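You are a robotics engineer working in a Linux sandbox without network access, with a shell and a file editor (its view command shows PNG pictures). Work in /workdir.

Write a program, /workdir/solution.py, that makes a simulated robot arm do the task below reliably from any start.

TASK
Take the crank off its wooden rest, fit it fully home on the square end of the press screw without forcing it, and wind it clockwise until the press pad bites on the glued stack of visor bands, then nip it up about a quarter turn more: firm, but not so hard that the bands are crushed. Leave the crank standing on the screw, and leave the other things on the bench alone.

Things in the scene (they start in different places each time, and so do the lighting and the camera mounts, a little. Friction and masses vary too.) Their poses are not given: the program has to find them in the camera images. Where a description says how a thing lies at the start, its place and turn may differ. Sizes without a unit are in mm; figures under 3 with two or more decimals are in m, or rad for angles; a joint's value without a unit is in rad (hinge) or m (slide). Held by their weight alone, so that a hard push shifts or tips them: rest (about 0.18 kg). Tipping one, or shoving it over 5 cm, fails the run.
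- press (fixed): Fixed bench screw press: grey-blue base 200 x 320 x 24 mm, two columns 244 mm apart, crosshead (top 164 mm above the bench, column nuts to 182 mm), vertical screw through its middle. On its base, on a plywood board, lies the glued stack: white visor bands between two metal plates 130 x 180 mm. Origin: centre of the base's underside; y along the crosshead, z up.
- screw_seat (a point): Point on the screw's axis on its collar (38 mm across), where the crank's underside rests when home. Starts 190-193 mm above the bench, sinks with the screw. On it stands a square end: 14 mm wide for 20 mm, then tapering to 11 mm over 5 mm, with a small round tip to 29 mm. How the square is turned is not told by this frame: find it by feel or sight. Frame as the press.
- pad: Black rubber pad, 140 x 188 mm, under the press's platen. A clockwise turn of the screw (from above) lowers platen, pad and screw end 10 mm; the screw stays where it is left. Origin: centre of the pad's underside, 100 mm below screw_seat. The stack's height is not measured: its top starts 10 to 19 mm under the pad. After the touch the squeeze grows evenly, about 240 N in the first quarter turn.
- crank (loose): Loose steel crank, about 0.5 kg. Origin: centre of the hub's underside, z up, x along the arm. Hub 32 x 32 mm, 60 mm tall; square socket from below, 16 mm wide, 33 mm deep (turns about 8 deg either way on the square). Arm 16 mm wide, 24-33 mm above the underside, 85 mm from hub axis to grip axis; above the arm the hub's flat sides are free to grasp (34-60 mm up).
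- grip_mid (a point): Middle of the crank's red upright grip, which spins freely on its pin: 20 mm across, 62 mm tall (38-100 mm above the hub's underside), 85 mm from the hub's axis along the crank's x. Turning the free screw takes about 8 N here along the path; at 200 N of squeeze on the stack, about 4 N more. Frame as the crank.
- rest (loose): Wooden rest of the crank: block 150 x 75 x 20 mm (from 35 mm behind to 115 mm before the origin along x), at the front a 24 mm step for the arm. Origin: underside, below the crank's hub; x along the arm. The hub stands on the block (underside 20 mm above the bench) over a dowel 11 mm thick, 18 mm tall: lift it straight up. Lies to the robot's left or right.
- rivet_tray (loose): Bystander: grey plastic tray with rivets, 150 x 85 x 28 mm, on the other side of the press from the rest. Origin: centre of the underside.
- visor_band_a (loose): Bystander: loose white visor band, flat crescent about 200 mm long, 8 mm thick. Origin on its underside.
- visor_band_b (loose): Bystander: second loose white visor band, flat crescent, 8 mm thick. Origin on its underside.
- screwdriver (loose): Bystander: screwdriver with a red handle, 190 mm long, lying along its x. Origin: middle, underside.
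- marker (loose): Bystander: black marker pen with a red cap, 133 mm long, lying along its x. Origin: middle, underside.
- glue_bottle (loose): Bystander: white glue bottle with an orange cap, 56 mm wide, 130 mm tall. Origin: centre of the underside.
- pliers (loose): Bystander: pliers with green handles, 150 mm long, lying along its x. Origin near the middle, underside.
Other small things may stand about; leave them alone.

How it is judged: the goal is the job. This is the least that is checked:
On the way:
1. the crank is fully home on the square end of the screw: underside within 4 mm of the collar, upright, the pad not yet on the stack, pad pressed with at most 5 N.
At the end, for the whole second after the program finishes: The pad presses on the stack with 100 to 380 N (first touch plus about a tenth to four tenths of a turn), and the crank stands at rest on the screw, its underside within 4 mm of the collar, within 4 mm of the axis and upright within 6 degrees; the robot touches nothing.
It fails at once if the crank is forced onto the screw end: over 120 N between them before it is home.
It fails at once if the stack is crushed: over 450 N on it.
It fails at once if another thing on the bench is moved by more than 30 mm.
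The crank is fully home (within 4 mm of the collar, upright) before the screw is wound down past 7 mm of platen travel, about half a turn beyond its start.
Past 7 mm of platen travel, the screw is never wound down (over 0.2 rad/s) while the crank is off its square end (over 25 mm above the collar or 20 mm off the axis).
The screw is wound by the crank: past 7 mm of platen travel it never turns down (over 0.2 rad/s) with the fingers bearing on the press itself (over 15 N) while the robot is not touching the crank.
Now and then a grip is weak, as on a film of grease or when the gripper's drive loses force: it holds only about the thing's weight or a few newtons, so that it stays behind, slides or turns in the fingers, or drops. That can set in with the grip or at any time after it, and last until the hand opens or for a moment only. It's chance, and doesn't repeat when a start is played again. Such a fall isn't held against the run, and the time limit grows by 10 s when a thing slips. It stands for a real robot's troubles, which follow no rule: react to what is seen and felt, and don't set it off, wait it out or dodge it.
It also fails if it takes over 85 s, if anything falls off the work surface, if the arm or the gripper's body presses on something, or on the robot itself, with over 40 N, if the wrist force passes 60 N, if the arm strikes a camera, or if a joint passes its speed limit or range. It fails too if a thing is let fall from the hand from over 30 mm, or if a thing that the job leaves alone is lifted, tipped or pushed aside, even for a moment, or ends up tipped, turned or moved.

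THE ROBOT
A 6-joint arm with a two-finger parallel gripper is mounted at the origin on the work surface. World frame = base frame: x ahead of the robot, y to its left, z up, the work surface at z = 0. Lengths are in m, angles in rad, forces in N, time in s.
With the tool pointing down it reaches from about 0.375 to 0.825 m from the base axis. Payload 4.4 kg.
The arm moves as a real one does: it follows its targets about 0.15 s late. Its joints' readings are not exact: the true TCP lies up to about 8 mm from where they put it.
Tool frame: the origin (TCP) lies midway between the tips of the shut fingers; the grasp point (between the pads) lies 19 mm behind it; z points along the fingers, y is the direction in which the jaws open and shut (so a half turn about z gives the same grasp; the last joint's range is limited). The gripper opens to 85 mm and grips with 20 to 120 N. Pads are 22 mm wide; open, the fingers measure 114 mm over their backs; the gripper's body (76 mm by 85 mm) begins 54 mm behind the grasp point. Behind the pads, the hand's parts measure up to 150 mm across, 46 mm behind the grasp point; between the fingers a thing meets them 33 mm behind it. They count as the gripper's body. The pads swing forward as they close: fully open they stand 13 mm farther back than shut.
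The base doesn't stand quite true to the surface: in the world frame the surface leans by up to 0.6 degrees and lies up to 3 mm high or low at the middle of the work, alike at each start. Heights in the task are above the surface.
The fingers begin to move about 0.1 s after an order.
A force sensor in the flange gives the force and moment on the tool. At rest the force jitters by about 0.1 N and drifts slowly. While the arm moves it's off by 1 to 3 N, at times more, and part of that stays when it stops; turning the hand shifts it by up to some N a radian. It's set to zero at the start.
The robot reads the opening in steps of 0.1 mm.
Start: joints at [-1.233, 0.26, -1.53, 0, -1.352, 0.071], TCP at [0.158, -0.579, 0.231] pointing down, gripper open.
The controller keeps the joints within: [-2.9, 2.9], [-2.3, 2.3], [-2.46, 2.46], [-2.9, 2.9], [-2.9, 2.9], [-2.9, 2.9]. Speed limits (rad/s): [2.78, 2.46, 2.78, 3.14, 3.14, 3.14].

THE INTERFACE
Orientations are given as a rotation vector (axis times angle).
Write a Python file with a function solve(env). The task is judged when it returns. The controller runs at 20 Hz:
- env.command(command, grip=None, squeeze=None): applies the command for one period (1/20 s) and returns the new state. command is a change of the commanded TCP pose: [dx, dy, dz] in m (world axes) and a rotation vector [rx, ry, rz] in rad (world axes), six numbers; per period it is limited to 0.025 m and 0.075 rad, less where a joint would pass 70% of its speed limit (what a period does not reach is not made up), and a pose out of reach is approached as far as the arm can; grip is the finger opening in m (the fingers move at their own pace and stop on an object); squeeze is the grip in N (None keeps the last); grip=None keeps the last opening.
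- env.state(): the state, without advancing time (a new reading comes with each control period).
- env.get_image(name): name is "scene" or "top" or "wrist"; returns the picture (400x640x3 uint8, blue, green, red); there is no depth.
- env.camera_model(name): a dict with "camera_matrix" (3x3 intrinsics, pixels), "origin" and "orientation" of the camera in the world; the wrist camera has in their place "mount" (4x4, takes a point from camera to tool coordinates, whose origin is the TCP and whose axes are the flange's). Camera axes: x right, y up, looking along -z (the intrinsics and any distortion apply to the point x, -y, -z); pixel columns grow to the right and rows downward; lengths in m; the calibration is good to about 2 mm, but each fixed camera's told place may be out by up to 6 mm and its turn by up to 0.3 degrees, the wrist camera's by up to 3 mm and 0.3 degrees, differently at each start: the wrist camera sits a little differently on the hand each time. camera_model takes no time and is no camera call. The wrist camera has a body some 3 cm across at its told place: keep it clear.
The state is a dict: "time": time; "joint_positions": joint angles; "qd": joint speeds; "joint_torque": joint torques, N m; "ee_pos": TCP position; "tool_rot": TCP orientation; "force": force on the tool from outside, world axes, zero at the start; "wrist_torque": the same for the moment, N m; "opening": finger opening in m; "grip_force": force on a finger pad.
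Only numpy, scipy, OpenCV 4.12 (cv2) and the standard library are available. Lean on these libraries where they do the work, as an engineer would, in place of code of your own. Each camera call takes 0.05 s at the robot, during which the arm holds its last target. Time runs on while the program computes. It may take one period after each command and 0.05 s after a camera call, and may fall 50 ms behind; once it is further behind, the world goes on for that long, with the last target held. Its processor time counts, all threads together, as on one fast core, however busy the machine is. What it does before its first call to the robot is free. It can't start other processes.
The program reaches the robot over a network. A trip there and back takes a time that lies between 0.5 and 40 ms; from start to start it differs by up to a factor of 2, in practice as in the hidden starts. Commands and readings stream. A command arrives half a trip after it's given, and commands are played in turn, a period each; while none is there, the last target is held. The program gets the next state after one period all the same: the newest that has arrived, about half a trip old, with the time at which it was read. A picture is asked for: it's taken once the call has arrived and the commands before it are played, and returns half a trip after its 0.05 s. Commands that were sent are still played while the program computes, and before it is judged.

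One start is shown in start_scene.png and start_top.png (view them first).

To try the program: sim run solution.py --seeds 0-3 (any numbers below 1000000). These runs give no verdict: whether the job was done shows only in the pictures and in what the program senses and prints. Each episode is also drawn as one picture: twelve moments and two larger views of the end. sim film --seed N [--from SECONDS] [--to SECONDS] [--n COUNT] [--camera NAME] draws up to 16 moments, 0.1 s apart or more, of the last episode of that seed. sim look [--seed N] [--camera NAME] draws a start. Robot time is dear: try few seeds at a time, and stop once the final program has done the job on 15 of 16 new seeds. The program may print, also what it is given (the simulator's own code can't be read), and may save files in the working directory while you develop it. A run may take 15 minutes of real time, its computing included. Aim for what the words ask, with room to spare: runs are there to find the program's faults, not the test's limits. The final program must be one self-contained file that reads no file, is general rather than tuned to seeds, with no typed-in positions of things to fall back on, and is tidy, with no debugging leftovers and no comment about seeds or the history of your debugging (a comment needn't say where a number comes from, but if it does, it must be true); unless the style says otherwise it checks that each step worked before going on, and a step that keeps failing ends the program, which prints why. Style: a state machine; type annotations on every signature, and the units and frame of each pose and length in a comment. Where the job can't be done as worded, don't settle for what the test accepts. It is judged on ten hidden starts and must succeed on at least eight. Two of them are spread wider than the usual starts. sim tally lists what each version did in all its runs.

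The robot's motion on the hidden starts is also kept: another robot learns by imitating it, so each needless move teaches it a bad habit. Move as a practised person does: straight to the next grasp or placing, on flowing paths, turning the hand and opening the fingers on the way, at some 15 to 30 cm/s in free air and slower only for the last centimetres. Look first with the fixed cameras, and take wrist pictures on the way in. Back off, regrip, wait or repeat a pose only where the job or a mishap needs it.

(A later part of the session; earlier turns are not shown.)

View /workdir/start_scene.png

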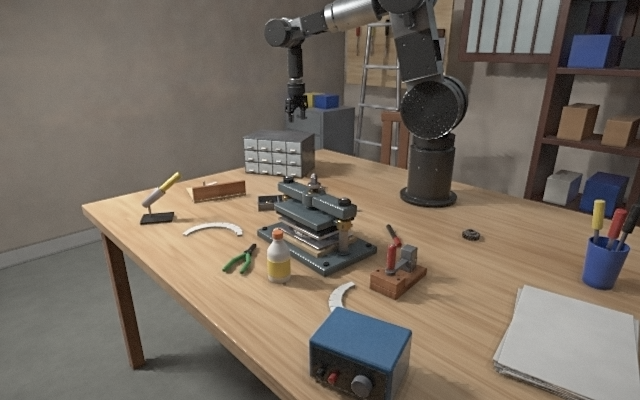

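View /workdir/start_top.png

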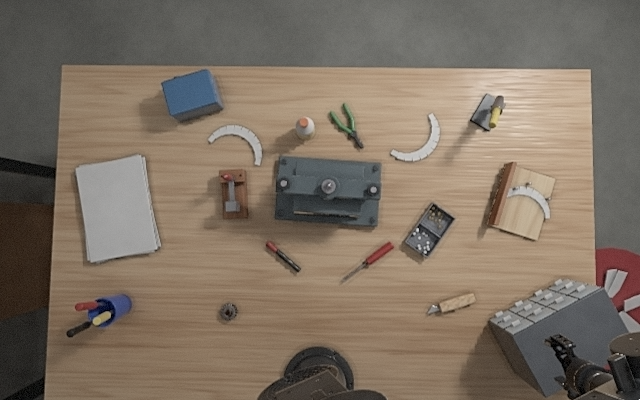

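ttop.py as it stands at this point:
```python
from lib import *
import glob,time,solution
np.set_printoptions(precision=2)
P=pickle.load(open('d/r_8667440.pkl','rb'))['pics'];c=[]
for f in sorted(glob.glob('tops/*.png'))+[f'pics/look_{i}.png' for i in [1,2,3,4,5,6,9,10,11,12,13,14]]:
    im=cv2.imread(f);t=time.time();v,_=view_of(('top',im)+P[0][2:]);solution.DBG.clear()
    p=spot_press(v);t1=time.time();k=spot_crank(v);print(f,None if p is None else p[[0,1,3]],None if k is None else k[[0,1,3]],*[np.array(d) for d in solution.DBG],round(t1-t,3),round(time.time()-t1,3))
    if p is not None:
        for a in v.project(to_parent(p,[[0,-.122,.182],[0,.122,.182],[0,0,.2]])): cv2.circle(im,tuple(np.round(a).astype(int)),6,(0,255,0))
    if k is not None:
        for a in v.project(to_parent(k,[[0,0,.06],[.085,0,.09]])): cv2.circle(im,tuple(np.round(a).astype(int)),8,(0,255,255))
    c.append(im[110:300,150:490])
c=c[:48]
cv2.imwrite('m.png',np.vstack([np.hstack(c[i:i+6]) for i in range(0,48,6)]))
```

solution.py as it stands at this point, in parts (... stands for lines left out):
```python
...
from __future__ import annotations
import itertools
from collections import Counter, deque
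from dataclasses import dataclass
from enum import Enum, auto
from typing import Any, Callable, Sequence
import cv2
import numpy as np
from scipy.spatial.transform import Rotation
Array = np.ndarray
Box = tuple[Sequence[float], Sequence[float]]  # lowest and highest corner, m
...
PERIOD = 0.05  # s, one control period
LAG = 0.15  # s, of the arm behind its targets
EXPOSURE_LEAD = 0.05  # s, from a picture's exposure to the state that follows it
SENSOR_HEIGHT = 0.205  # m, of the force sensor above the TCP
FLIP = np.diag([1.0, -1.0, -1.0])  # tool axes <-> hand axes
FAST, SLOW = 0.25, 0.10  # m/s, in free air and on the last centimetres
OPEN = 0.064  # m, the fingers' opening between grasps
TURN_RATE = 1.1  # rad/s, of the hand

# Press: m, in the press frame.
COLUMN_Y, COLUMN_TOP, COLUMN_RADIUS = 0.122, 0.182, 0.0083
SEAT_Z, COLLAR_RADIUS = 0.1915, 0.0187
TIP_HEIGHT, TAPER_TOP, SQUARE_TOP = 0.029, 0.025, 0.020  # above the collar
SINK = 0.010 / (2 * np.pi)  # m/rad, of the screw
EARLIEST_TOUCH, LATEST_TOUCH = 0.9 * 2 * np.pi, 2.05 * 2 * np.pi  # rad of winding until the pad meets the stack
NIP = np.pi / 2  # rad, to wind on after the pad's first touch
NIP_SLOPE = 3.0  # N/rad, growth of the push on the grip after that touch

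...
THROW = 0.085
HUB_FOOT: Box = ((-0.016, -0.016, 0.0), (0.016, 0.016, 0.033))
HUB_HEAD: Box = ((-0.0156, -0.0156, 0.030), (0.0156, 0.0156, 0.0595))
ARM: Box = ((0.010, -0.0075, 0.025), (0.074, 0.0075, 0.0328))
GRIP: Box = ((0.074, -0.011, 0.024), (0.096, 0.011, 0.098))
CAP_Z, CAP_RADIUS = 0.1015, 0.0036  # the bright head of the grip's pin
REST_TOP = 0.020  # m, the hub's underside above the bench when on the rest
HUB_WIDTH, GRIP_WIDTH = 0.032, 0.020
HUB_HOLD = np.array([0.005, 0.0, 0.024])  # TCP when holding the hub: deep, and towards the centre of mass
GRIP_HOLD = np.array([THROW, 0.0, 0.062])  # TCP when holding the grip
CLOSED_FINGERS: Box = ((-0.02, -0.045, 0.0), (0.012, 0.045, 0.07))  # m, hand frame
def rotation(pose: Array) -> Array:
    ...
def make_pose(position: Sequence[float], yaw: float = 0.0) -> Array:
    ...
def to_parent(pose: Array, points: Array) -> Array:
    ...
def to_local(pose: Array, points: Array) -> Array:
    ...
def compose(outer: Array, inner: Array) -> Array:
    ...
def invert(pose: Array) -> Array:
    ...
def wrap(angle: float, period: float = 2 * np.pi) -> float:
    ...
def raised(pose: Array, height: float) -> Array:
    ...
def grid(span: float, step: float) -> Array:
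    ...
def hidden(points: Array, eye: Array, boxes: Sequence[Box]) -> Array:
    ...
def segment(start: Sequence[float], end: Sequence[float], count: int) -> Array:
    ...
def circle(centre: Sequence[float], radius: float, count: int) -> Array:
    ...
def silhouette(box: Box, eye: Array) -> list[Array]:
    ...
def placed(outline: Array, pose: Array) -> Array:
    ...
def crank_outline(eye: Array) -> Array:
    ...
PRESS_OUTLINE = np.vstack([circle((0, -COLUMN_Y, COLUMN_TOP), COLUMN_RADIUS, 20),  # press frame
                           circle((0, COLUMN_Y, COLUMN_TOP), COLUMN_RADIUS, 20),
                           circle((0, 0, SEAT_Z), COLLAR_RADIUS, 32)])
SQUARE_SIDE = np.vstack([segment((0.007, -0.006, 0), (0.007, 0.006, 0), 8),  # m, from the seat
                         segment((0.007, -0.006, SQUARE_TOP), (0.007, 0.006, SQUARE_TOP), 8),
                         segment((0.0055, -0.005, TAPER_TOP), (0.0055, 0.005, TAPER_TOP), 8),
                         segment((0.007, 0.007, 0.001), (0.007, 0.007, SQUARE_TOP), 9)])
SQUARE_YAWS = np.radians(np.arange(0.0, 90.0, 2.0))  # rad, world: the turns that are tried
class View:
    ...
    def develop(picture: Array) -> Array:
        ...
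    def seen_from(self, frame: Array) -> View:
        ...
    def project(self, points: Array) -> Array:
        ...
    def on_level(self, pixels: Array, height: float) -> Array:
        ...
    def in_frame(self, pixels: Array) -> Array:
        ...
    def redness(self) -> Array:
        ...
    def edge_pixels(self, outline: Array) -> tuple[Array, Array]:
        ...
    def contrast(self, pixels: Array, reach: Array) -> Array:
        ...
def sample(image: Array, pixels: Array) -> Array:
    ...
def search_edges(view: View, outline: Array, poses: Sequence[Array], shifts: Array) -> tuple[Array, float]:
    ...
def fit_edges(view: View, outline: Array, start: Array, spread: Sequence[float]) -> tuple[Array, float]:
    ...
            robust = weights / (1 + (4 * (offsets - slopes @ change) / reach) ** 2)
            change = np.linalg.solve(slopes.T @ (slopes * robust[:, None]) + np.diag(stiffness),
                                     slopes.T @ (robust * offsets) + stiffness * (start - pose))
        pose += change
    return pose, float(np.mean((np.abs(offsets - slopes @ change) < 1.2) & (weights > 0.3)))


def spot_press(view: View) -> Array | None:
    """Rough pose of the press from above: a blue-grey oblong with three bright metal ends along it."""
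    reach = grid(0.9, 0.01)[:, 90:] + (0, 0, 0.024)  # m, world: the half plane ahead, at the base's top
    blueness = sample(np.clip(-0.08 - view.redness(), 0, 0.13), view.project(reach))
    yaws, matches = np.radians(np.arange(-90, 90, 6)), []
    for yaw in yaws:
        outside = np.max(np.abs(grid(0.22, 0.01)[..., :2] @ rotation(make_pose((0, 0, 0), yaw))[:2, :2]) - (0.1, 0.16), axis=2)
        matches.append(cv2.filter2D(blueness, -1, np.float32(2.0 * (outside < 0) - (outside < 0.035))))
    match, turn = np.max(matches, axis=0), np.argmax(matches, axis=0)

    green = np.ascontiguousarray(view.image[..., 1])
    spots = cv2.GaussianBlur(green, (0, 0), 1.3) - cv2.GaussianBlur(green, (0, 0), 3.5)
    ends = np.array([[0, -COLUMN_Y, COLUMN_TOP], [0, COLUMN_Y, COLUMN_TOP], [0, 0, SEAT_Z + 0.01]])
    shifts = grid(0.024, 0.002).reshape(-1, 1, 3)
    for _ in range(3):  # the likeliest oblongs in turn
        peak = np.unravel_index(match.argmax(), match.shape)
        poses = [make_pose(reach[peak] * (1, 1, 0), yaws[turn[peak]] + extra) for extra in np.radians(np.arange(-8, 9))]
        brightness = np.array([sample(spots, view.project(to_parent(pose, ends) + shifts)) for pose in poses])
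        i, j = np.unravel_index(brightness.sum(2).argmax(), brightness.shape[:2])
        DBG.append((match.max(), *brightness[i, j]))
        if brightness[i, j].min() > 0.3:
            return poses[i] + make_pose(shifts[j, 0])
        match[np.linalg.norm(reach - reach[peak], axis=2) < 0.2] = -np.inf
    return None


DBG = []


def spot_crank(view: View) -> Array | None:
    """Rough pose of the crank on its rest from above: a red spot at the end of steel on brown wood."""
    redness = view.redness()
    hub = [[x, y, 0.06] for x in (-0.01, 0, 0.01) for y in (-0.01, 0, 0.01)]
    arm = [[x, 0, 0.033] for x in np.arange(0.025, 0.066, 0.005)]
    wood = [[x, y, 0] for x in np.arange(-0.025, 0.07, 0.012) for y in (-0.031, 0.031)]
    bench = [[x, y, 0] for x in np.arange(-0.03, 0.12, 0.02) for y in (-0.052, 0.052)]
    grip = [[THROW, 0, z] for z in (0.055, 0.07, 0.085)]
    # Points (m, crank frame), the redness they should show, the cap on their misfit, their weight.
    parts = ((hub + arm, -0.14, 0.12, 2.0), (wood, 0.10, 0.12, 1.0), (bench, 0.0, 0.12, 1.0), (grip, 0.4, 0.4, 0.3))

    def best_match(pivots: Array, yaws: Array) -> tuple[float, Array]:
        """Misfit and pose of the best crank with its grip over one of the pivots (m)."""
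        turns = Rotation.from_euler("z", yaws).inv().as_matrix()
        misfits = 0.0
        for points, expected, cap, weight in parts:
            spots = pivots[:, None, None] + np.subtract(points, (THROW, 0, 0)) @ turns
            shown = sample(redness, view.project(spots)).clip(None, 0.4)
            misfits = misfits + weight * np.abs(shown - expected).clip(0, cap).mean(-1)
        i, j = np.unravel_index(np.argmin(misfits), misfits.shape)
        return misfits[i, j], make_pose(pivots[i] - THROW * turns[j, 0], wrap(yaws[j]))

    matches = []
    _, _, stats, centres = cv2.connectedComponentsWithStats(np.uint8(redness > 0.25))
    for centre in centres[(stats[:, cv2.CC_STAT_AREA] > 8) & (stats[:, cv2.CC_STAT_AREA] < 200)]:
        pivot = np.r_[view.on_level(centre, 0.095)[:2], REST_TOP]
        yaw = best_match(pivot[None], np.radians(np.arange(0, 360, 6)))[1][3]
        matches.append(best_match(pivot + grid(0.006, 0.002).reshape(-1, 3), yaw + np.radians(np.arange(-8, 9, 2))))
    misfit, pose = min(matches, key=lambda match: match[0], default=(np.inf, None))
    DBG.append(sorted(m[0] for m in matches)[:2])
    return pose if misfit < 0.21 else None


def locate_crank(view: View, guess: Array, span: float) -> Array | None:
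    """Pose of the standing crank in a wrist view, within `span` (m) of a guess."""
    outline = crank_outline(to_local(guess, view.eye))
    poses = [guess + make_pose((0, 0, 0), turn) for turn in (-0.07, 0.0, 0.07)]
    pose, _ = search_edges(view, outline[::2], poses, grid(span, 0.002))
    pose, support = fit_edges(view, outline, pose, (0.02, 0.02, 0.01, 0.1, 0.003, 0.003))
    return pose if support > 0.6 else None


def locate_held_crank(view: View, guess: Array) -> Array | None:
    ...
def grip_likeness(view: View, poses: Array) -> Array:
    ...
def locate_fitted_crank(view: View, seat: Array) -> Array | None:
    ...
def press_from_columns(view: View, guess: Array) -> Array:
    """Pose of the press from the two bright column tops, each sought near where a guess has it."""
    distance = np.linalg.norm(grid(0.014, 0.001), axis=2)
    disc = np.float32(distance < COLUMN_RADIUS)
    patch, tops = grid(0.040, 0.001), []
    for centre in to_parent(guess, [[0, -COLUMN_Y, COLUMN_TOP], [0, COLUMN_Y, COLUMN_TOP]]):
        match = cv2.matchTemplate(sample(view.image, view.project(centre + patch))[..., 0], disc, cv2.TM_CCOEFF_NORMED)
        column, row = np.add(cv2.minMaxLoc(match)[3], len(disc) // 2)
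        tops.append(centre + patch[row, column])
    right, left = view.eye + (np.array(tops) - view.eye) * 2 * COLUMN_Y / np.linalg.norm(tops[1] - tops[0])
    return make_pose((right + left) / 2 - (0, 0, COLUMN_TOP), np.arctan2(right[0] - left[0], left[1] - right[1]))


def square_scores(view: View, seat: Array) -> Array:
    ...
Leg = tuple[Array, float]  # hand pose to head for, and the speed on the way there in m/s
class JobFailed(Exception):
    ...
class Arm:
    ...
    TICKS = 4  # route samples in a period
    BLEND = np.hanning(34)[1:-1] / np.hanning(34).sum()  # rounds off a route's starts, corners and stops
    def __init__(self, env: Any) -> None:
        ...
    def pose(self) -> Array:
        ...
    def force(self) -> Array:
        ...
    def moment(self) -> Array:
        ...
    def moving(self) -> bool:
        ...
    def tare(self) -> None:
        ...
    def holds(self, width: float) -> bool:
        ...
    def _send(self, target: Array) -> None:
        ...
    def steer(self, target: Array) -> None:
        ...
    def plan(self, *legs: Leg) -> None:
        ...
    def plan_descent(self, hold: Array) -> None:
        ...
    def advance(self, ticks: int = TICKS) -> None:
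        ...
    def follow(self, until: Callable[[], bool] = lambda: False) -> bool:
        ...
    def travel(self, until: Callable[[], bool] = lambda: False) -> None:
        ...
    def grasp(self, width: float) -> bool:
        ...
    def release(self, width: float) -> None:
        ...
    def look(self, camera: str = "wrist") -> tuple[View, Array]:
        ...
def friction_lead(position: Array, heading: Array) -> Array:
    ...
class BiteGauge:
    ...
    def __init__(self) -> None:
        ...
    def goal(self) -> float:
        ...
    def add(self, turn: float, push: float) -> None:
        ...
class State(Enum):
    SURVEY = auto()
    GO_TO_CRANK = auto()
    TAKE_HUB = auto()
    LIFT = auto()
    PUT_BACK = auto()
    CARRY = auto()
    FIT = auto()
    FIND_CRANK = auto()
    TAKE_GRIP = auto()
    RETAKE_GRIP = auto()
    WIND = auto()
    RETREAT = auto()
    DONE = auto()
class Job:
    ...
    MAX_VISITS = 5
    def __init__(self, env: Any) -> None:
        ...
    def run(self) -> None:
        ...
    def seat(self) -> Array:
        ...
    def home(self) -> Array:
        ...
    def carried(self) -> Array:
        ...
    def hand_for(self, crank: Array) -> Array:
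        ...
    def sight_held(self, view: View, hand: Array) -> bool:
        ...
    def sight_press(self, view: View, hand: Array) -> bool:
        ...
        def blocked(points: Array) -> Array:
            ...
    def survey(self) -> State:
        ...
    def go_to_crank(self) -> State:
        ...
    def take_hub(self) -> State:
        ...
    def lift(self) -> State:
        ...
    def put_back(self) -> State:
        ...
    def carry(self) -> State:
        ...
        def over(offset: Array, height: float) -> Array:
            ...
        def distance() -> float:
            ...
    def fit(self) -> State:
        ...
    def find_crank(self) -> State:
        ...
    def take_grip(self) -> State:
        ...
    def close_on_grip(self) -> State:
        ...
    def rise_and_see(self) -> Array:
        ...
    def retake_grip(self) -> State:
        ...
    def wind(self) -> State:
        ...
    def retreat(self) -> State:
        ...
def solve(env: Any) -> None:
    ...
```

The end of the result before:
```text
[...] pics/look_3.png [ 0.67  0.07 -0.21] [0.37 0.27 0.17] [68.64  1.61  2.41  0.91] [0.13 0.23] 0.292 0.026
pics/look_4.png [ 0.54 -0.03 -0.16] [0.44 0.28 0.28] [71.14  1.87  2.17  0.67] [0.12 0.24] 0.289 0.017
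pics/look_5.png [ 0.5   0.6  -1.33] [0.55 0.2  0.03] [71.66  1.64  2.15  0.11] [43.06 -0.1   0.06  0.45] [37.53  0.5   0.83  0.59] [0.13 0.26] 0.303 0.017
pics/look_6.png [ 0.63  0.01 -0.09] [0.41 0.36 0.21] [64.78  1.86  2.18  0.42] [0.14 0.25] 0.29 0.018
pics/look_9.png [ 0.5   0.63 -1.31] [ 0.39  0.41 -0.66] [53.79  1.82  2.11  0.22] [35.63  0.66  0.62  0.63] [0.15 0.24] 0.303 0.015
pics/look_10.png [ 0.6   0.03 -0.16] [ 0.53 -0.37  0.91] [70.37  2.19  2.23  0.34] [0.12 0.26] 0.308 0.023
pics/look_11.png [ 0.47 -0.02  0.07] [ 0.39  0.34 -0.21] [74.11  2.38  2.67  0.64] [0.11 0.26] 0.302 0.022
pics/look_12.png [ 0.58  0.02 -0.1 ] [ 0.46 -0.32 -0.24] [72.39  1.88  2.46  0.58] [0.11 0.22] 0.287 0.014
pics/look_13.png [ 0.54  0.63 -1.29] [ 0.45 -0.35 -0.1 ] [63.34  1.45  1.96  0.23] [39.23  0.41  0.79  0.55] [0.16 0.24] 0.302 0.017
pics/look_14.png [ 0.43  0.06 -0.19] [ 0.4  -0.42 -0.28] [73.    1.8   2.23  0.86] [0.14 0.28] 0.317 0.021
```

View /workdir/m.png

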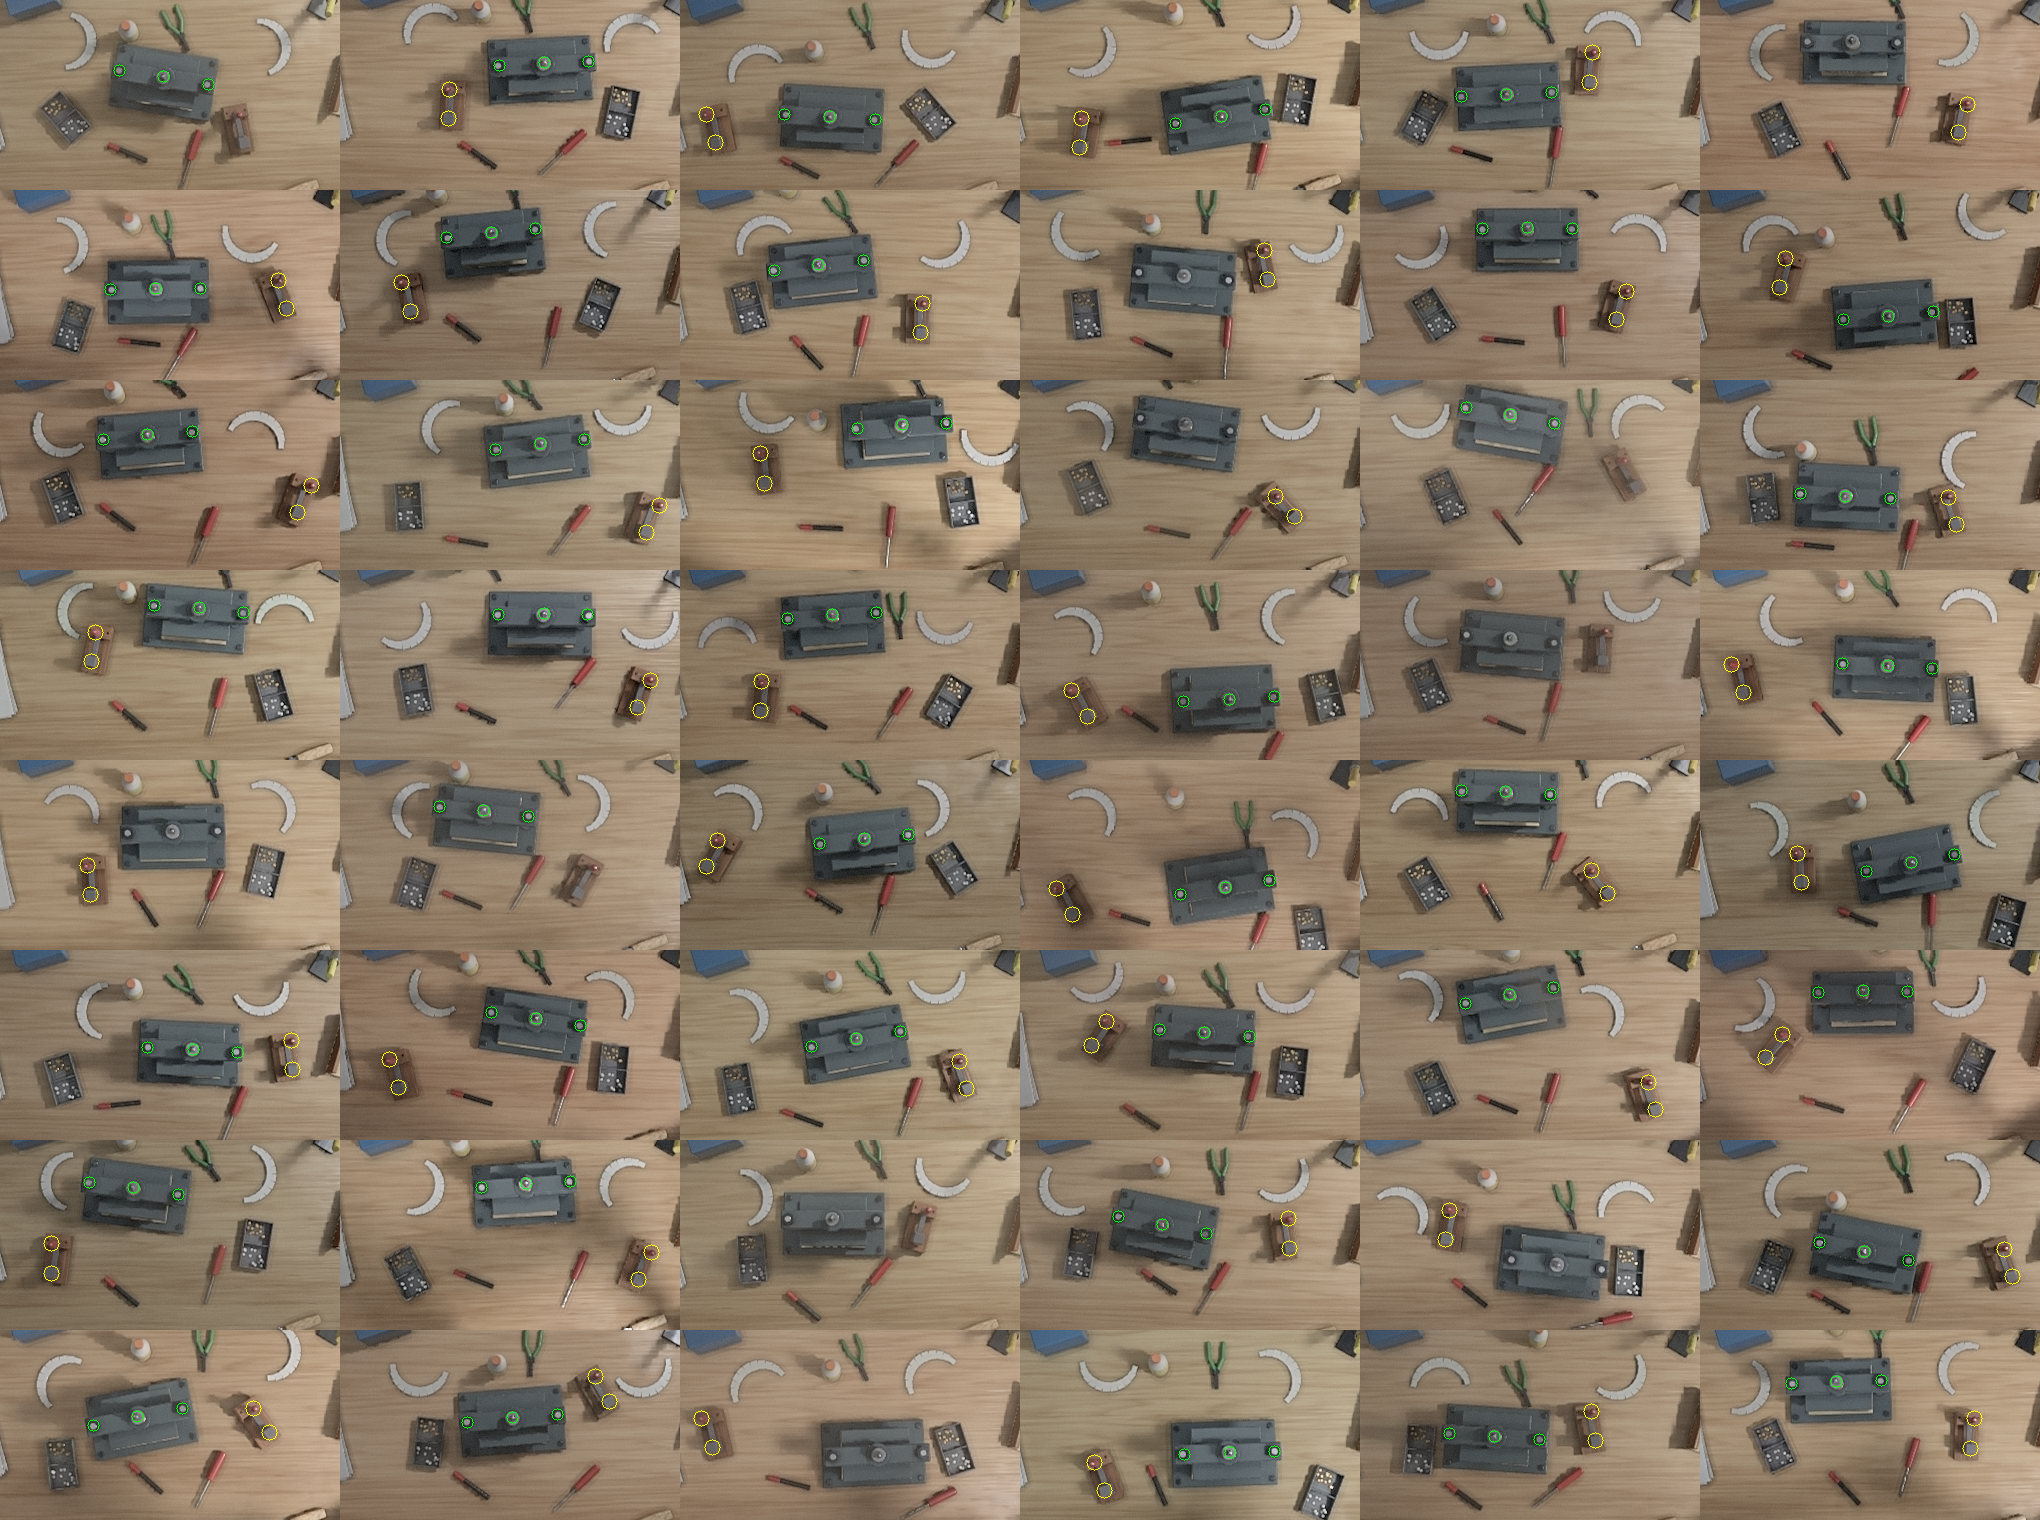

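```bash
cd /workdir; python3 - <<'E'
s=open('solution.py').read()
i=s.index("def spot_press");j=s.index("def locate_crank")
s=s[:i]+'''def spot_press(view: View) -> Array | None:
    """Rough pose of the press from above: a blue-grey oblong with a bright column top at each end."""
    bench = grid(0.9, 0.015)[:, 60:] + (0, 0, 0.024)  # m, world: the half plane ahead, at the base's top
    blueness = sample(cv2.blur(np.clip(-0.08 - view.redness(), 0, 0.13), (4, 4)), view.project(bench))
    yaws, matches = np.radians(np.arange(-90, 90, 9)), []
    for yaw in yaws:
        outside = np.max(np.abs(to_local(make_pose((0, 0, 0), yaw), grid(0.21, 0.015))[..., :2]) - (0.1, 0.16), axis=2)
        oblong = np.float32(2.0 * (outside < 0) - (outside < 0.035))
        matches.append(cv2.matchTemplate(np.pad(blueness, len(oblong) // 2, mode="edge"), oblong, cv2.TM_CCORR))
    match, turn = np.max(matches, axis=0), np.argmax(matches, axis=0)

    green = np.ascontiguousarray(view.image[..., 1])
    spots = cv2.GaussianBlur(green, (0, 0), 1.3) - cv2.GaussianBlur(green, (0, 0), 3.5)
    shifts = grid(0.028, 0.002).reshape(-1, 1, 3)
    for _ in range(3):  # the likeliest oblongs in turn
        peak = np.unravel_index(match.argmax(), match.shape)
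        poses = [make_pose(bench[peak] * (1, 1, 0), yaws[turn[peak]] + extra) for extra in np.radians(np.arange(-10, 11))]
        tops = np.array([sample(spots, view.project(to_parent(pose, COLUMN_TOPS) + shifts)) for pose in poses])
        i, j = np.unravel_index(tops.prod(2).clip(0, None).argmax() if False else (tops.min(2) + tops.mean(2)).argmax(), tops.shape[:2])
        DBG.append((match.max(), *tops[i, j]))
        if tops[i, j].min() > 0.6 and tops[i, j].mean() > 1.1:
            return poses[i] + make_pose(shifts[j, 0])
        match[np.linalg.norm(bench - bench[peak], axis=2) < 0.2] = -np.inf
    return None


DBG = []


def spot_crank(view: View) -> Array | None:
    """Rough pose of the crank on its rest from above: a red spot at the end of grey steel on brown wood."""
    redness = view.redness().clip(-0.2, 0.3)
    hub = [[x, y, 0.06] for x in (-0.011, 0, 0.011) for y in (-0.011, 0, 0.011)]
    arm = [[x, y, 0.033] for x in np.arange(0.025, 0.066, 0.008) for y in (-0.003, 0.003)]
    grip = [[THROW, y, z] for y in (-0.004, 0.004) for z in (0.06, 0.075, 0.09)]
    wood = [[x, y, 0] for x in np.arange(-0.025, 0.07, 0.012) for y in (-0.031, 0.031)]
    step = [[0.108, y, 0.024] for y in np.arange(-0.03, 0.031, 0.012)]
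    bench = ([[x, y, 0] for x in np.arange(-0.03, 0.12, 0.02) for y in (-0.052, 0.052)]
             + [[x, y, 0] for x in (-0.05, 0.135) for y in (-0.03, 0, 0.03)])
    parts = ((hub + arm, -0.14), (grip, 0.3), (wood + step, 0.1), (bench, 0.0))  # points (m, crank frame), redness
    points = np.vstack([part for part, _ in parts]) - (THROW, 0, 0)
    pattern = np.concatenate([np.full(len(part), value) for part, value in parts])
    pattern = (pattern - pattern.mean()) / pattern.std()

    def best_match(pivots: Array, yaws: Array) -> tuple[float, Array]:
        """Correlation with the pattern, and pose, of the best crank with its grip over one of the pivots (m)."""
        turns = Rotation.from_euler("z", yaws).inv().as_matrix()
        shown = sample(redness, view.project(pivots[:, None, None] + points @ turns))
        scores = (shown * pattern).mean(-1) / np.hypot(shown.std(-1), 0.02)
        i, j = np.unravel_index(scores.argmax(), scores.shape)
        return scores[i, j], make_pose(pivots[i] - THROW * turns[j, 0], wrap(yaws[j]))

    spots = cv2.GaussianBlur(view.redness(), (0, 0), 1.5)
    spots -= cv2.blur(spots, (21, 21))
    rows, columns = np.nonzero((spots == cv2.dilate(spots, np.ones((9, 9), np.uint8))) & (spots > 0.07))
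    pivots = view.on_level(np.c_[columns, rows], 0.095) * (1, 1, 0) + (0, 0, REST_TOP)
    pivots = pivots[(np.linalg.norm(pivots[:, :2], axis=1) < 0.92) & (pivots[:, 0] > 0)]
    rough = [best_match(pivot[None], np.radians(np.arange(0, 360, 6))) + (pivot,) for pivot in pivots]
    matches = [best_match(pivot + grid(0.008, 0.002).reshape(-1, 3), pose[3] + np.radians(np.arange(-8, 9, 2)))
               for _, pose, pivot in sorted(rough, key=lambda match: -match[0])[:5]]
    score, pose = max(matches, key=lambda match: match[0], default=(0.0, None))
    DBG.append([len(pivots)] + sorted(m[0] for m in matches if np.linalg.norm(m[1][:2] - pose[:2]) > .03 or m[0] == score)[::-1][:2])
    return pose if score > 0.7 else None


'''+s[j:]
s=s.replace("tops.prod(2).clip(0, None).argmax() if False else ","")
s=s.replace("SEAT_Z, COLLAR_RADIUS","COLUMN_TOPS = np.array([[0, -COLUMN_Y, COLUMN_TOP], [0, COLUMN_Y, COLUMN_TOP]])\nSEAT_Z, COLLAR_RADIUS",1)
s=s.replace("to_parent(guess, [[0, -COLUMN_Y, COLUMN_TOP], [0, COLUMN_Y, COLUMN_TOP]])","to_parent(guess, COLUMN_TOPS)")
open('solution.py','w').write(s)
E
python3 ttop.py
```

View /workdir/m.png

```text
tops/100.png [ 0.59  0.01 -0.17] [ 0.4  -0.23  0.21] [20.27  0.28  0.48] [19.23  1.68  1.72] [12.    0.94  0.81] 0.038 0.03
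tops/101.png [ 0.62 -0.1   0.03] [ 0.47  0.17 -0.03] [29.53  2.24  2.41] [28.    0.96  0.81] 0.026 0.035
tops/102.png [ 0.48  0.05 -0.07] [0.41 0.39 0.1 ] [23.66  1.81  1.73] [24.    0.93  0.82] 0.026 0.036
tops/103.png [ 0.48 -0.09  0.14] [ 0.39  0.32 -0.24] [31.21  1.68  2.05] [33.    0.96  0.81] 0.027 0.04
tops/104.png [0.54 0.05 0.03] [ 0.58 -0.19 -0.07] [28.67  1.85  1.86] [34.    0.95  0.81] 0.027 0.04
tops/105.png [ 0.68  0.04 -0.02] [ 0.43 -0.27 -0.17] [32.12  2.04  1.81] [40.    0.93  0.8 ] 0.028 0.054
tops/106.png [0.53 0.03 0.  ] [ 0.47 -0.36  0.42] [32.28  2.25  2.26] [47.    0.94  0.81] 0.04 0.072
tops/107.png [0.68 0.04 0.09] [0.47 0.29 0.1 ] [30.18  1.99  2.26] [33.    0.95  0.81] 0.026 0.048
tops/108.png [0.59 0.07 0.1 ] [ 0.4  -0.22  0.03] [29.37  2.2   2.23] [33.    0.94  0.8 ] 0.041 0.061
tops/109.png [ 0.56  0.01 -0.1 ] [ 0.56 -0.25  0.21] [31.08  2.64  2.45] [34.    0.95  0.81] 0.04 0.048
tops/110.png [ 0.69 -0.   -0.02] [ 0.44 -0.27 -0.24] [29.41  1.88  2.45] [38.    0.95  0.8 ] 0.026 0.041
tops/111.png [ 0.45 -0.06  0.07] [ 0.54  0.25 -0.28] [31.17  2.17  1.96] [43.    0.97  0.81] 0.027 0.048
tops/112.png [0.65 0.05 0.07] [ 0.42 -0.39 -0.28] [31.33  2.27  2.32] [48.    0.92  0.79] 0.032 0.059
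tops/113.png [ 0.62 -0.09  0.1 ] [ 0.37 -0.41 -0.31] [21.51  1.77  1.81] [18.    0.9   0.81] 0.029 0.042
tops/114.png [ 0.67 -0.15  0.05] [0.53 0.24 0.03] [29.22  2.36  2.24] [33.    0.96  0.82] 0.057 0.079
tops/115.png [ 0.68  0.   -0.16] [ 0.41 -0.32  0.8 ] [30.64  2.07  2.  ] [25.    0.95  0.81] 0.051 0.061
tops/116.png [ 0.7   0.04 -0.19] [ 0.51 -0.33  0.56] [20.32  0.31  0.06] [20.22  1.84  1.91] [14.    0.9   0.82] 0.067 0.055
tops/117.png [ 0.48  0.06 -0.07] [ 0.4  -0.26  0.35] [31.29  2.24  2.43] [36.    0.94  0.8 ] 0.024 0.037
tops/118.png [ 0.69 -0.09 -0.09] [ 0.56  0.22 -0.24] [28.57  1.71  2.06] [34.    0.96  0.81] 0.025 0.037
tops/119.png [ 0.67 -0.1  -0.02] [ 0.41 -0.39 -0.28] [25.82  2.38  2.44] [28.    0.92  0.8 ] 0.03 0.076
tops/120.png [0.67 0.04 0.05] [ 0.41  0.25 -0.14] [27.7   2.18  2.36] [37.    0.96  0.81] 0.05 0.076
tops/121.png [ 0.44 -0.11  0.03] [0.4  0.29 0.42] [24.56  1.49  1.52] [21.    0.95  0.8 ] 0.057 0.068
tops/122.png [ 0.61  0.04 -0.1 ] [ 0.55 -0.23  0.  ] [20.87  1.67  1.76] [26.    0.93  0.8 ] 0.055 0.063
tops/123.png [ 0.54 -0.06 -0.07] [0.47 0.36 0.21] [28.82  1.77  2.09] [35.    0.93  0.81] 0.025 0.039
tops/124.png [ 0.6  -0.02  0.02] [0.43 0.22 0.03] [30.78  2.26  2.27] [28.    0.96  0.82] 0.026 0.035
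tops/125.png [ 0.66  0.06 -0.12] [ 0.42 -0.21 -0.52] [22.26  2.03  2.08] [15.    0.93  0.81] 0.025 0.028
tops/126.png [ 0.58 -0.05  0.09] [ 0.52  0.41 -0.59] [29.66  2.15  2.08] [29.    0.94  0.81] 0.026 0.049
tops/127.png [ 0.45 -0.1   0.14] [0.38 0.34 0.38] [29.23  2.19  2.25] [25.    0.94  0.82] 0.052 0.071
tops/128.png [ 0.71  0.05 -0.05] [ 0.43 -0.24  0.7 ] [27.2   2.2   1.91] [27.    0.95  0.81] 0.046 0.082
tops/129.png [ 0.52 -0.12  0.16] [0.46 0.19 0.07] [29.31  1.8   1.74] [31.    0.96  0.81] 0.044 0.08
tops/130.png [ 0.53 -0.07 -0.07] [ 0.46 -0.38  0.21] [29.99  2.35  2.13] [34.    0.91  0.8 ] 0.037 0.039
tops/131.png [ 0.61 -0.08 -0.16] [0.42 0.32 0.17] [31.89  1.99  2.34] [35.    0.95  0.81] 0.025 0.038
tops/132.png [ 0.55 -0.03  0.16] [ 0.41 -0.36  0.42] [26.85  2.01  2.27] [28.    0.92  0.8 ] 0.054 0.078
tops/133.png [ 0.57 -0.05 -0.09] [ 0.55  0.28 -0.66] [19.92  1.6   1.66] [25.    0.95  0.82] 0.051 0.077
tops/134.png [0.67 0.04 0.16] [ 0.35 -0.38  0.35] [25.1   1.49  2.37] [31.    0.93  0.81] 0.046 0.076
tops/135.png [0.68 0.01 0.  ] [ 0.51  0.3  -0.77] [27.26  1.45  1.51] [41.    0.95  0.81] 0.043 0.043
tops/136.png [ 0.67  0.09 -0.14] [ 0.44  0.34 -0.24] [21.69  2.13  1.79] [24.    0.95  0.8 ] 0.026 0.036
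tops/137.png [ 0.68 -0.05  0.05] [ 0.4  -0.39 -0.28] [29.96  2.5   2.51] [34.    0.92  0.81] 0.049 0.087
tops/138.png [ 0.58  0.04 -0.02] [ 0.53 -0.22 -0.31] [19.76  0.04  0.14] [16.05  1.56  2.  ] [21.    0.94  0.8 ] 0.058 0.04
tops/139.png [ 0.57  0.07 -0.23] [ 0.5  -0.31  0.14] [25.64  1.17  1.76] [25.    0.93  0.82] 0.029 0.043
tops/140.png [ 0.46 -0.08 -0.12] [ 0.54  0.24 -0.21] [30.38  2.45  2.12] [30.    0.97  0.82] 0.028 0.046
tops/141.png [ 0.49  0.01 -0.21] [ 0.42 -0.43  0.45] [32.05  2.22  2.5 ] [39.    0.92  0.8 ] 0.029 0.045
tops/142.png [0.56 0.08 0.17] [ 0.52 -0.31  0.66] [29.91  2.03  2.11] [21.    0.93  0.81] 0.026 0.035
tops/143.png [ 0.56 -0.02  0.07] [ 0.61 -0.31  0.59] [28.73  2.35  2.32] [15.    0.9   0.82] 0.026 0.034
tops/144.png [ 0.46 -0.08  0.02] [0.48 0.4  0.14] [24.1   1.86  1.82] [28.    0.93  0.82] 0.029 0.042
tops/145.png [ 0.46 -0.11  0.02] [0.35 0.24 0.28] [27.14  2.57  2.34] [26.    0.95  0.81] 0.029 0.045
tops/146.png [ 0.51  0.09 -0.09] [ 0.5  -0.21  0.21] [27.48  1.65  1.65] [30.    0.94  0.8 ] 0.029 0.048
tops/147.png [0.66 0.08 0.02] [ 0.47 -0.31  0.03] [29.59  2.33  2.31] [28.    0.93  0.83] 0.029 0.042
tops/148.png [0.57 0.09 0.09] [ 0.4  -0.41  0.59] [29.72  1.78  1.68] [34.    0.94  0.81] 0.03 0.046
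tops/149.png [0.66 0.05 0.07] [ 0.51 -0.24  0.38] [28.89  1.96  1.8 ] [41.    0.95  0.82] 0.029 0.041
pics/look_1.png [ 0.65 -0.02 -0.16] [0.33 0.37 0.03] [31.77  2.13  2.45] [43.    0.93  0.8 ] 0.025 0.043
pics/look_2.png [0.62 0.1  0.19] [ 0.57 -0.23 -0.17] [29.69  1.72  1.63] [34.    0.95  0.8 ] 0.031 0.047
pics/look_3.png [ 0.67  0.07 -0.21] [0.37 0.27 0.17] [29.94  1.78  2.34] [39.    0.95  0.81] 0.027 0.052
pics/look_4.png [ 0.54 -0.03 -0.16] [0.44 0.28 0.28] [31.35  2.01  2.14] [28.    0.95  0.82] 0.029 0.044
pics/look_5.png [ 0.53 -0.03 -0.12] [0.55 0.21 0.  ] [31.56  1.79  2.  ] [35.    0.96  0.8 ] 0.033 0.046
pics/look_6.png [ 0.63  0.01 -0.09] [0.41 0.36 0.1 ] [27.99  1.94  2.23] [34.    0.94  0.81] 0.031 0.048
pics/look_9.png [ 0.51 -0.01 -0.07] [ 0.39  0.42 -0.7 ] [23.28  1.88  2.08] [19.    0.94  0.81] 0.03 0.036
pics/look_10.png [ 0.6   0.03 -0.16] [ 0.54 -0.38  0.94] [30.52  2.1   2.27] [36.    0.94  0.8 ] 0.026 0.041
pics/look_11.png [ 0.47 -0.02  0.07] [ 0.39  0.35 -0.28] [31.32  2.49  2.78] [47.    0.95  0.81] 0.028 0.053
pics/look_12.png [ 0.58  0.03 -0.1 ] [ 0.46 -0.33 -0.14] [31.55  2.2   2.21] [45.    0.92  0.81] 0.03 0.05
pics/look_13.png [ 0.67  0.   -0.09] [ 0.45 -0.36  0.  ] [27.5   1.63  1.66] [27.    0.91  0.81] 0.033 0.046
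pics/look_14.png [ 0.43  0.06 -0.19] [ 0.4  -0.43 -0.14] [31.76  2.27  1.98] [42.    0.89  0.8 ] 0.029 0.073
```

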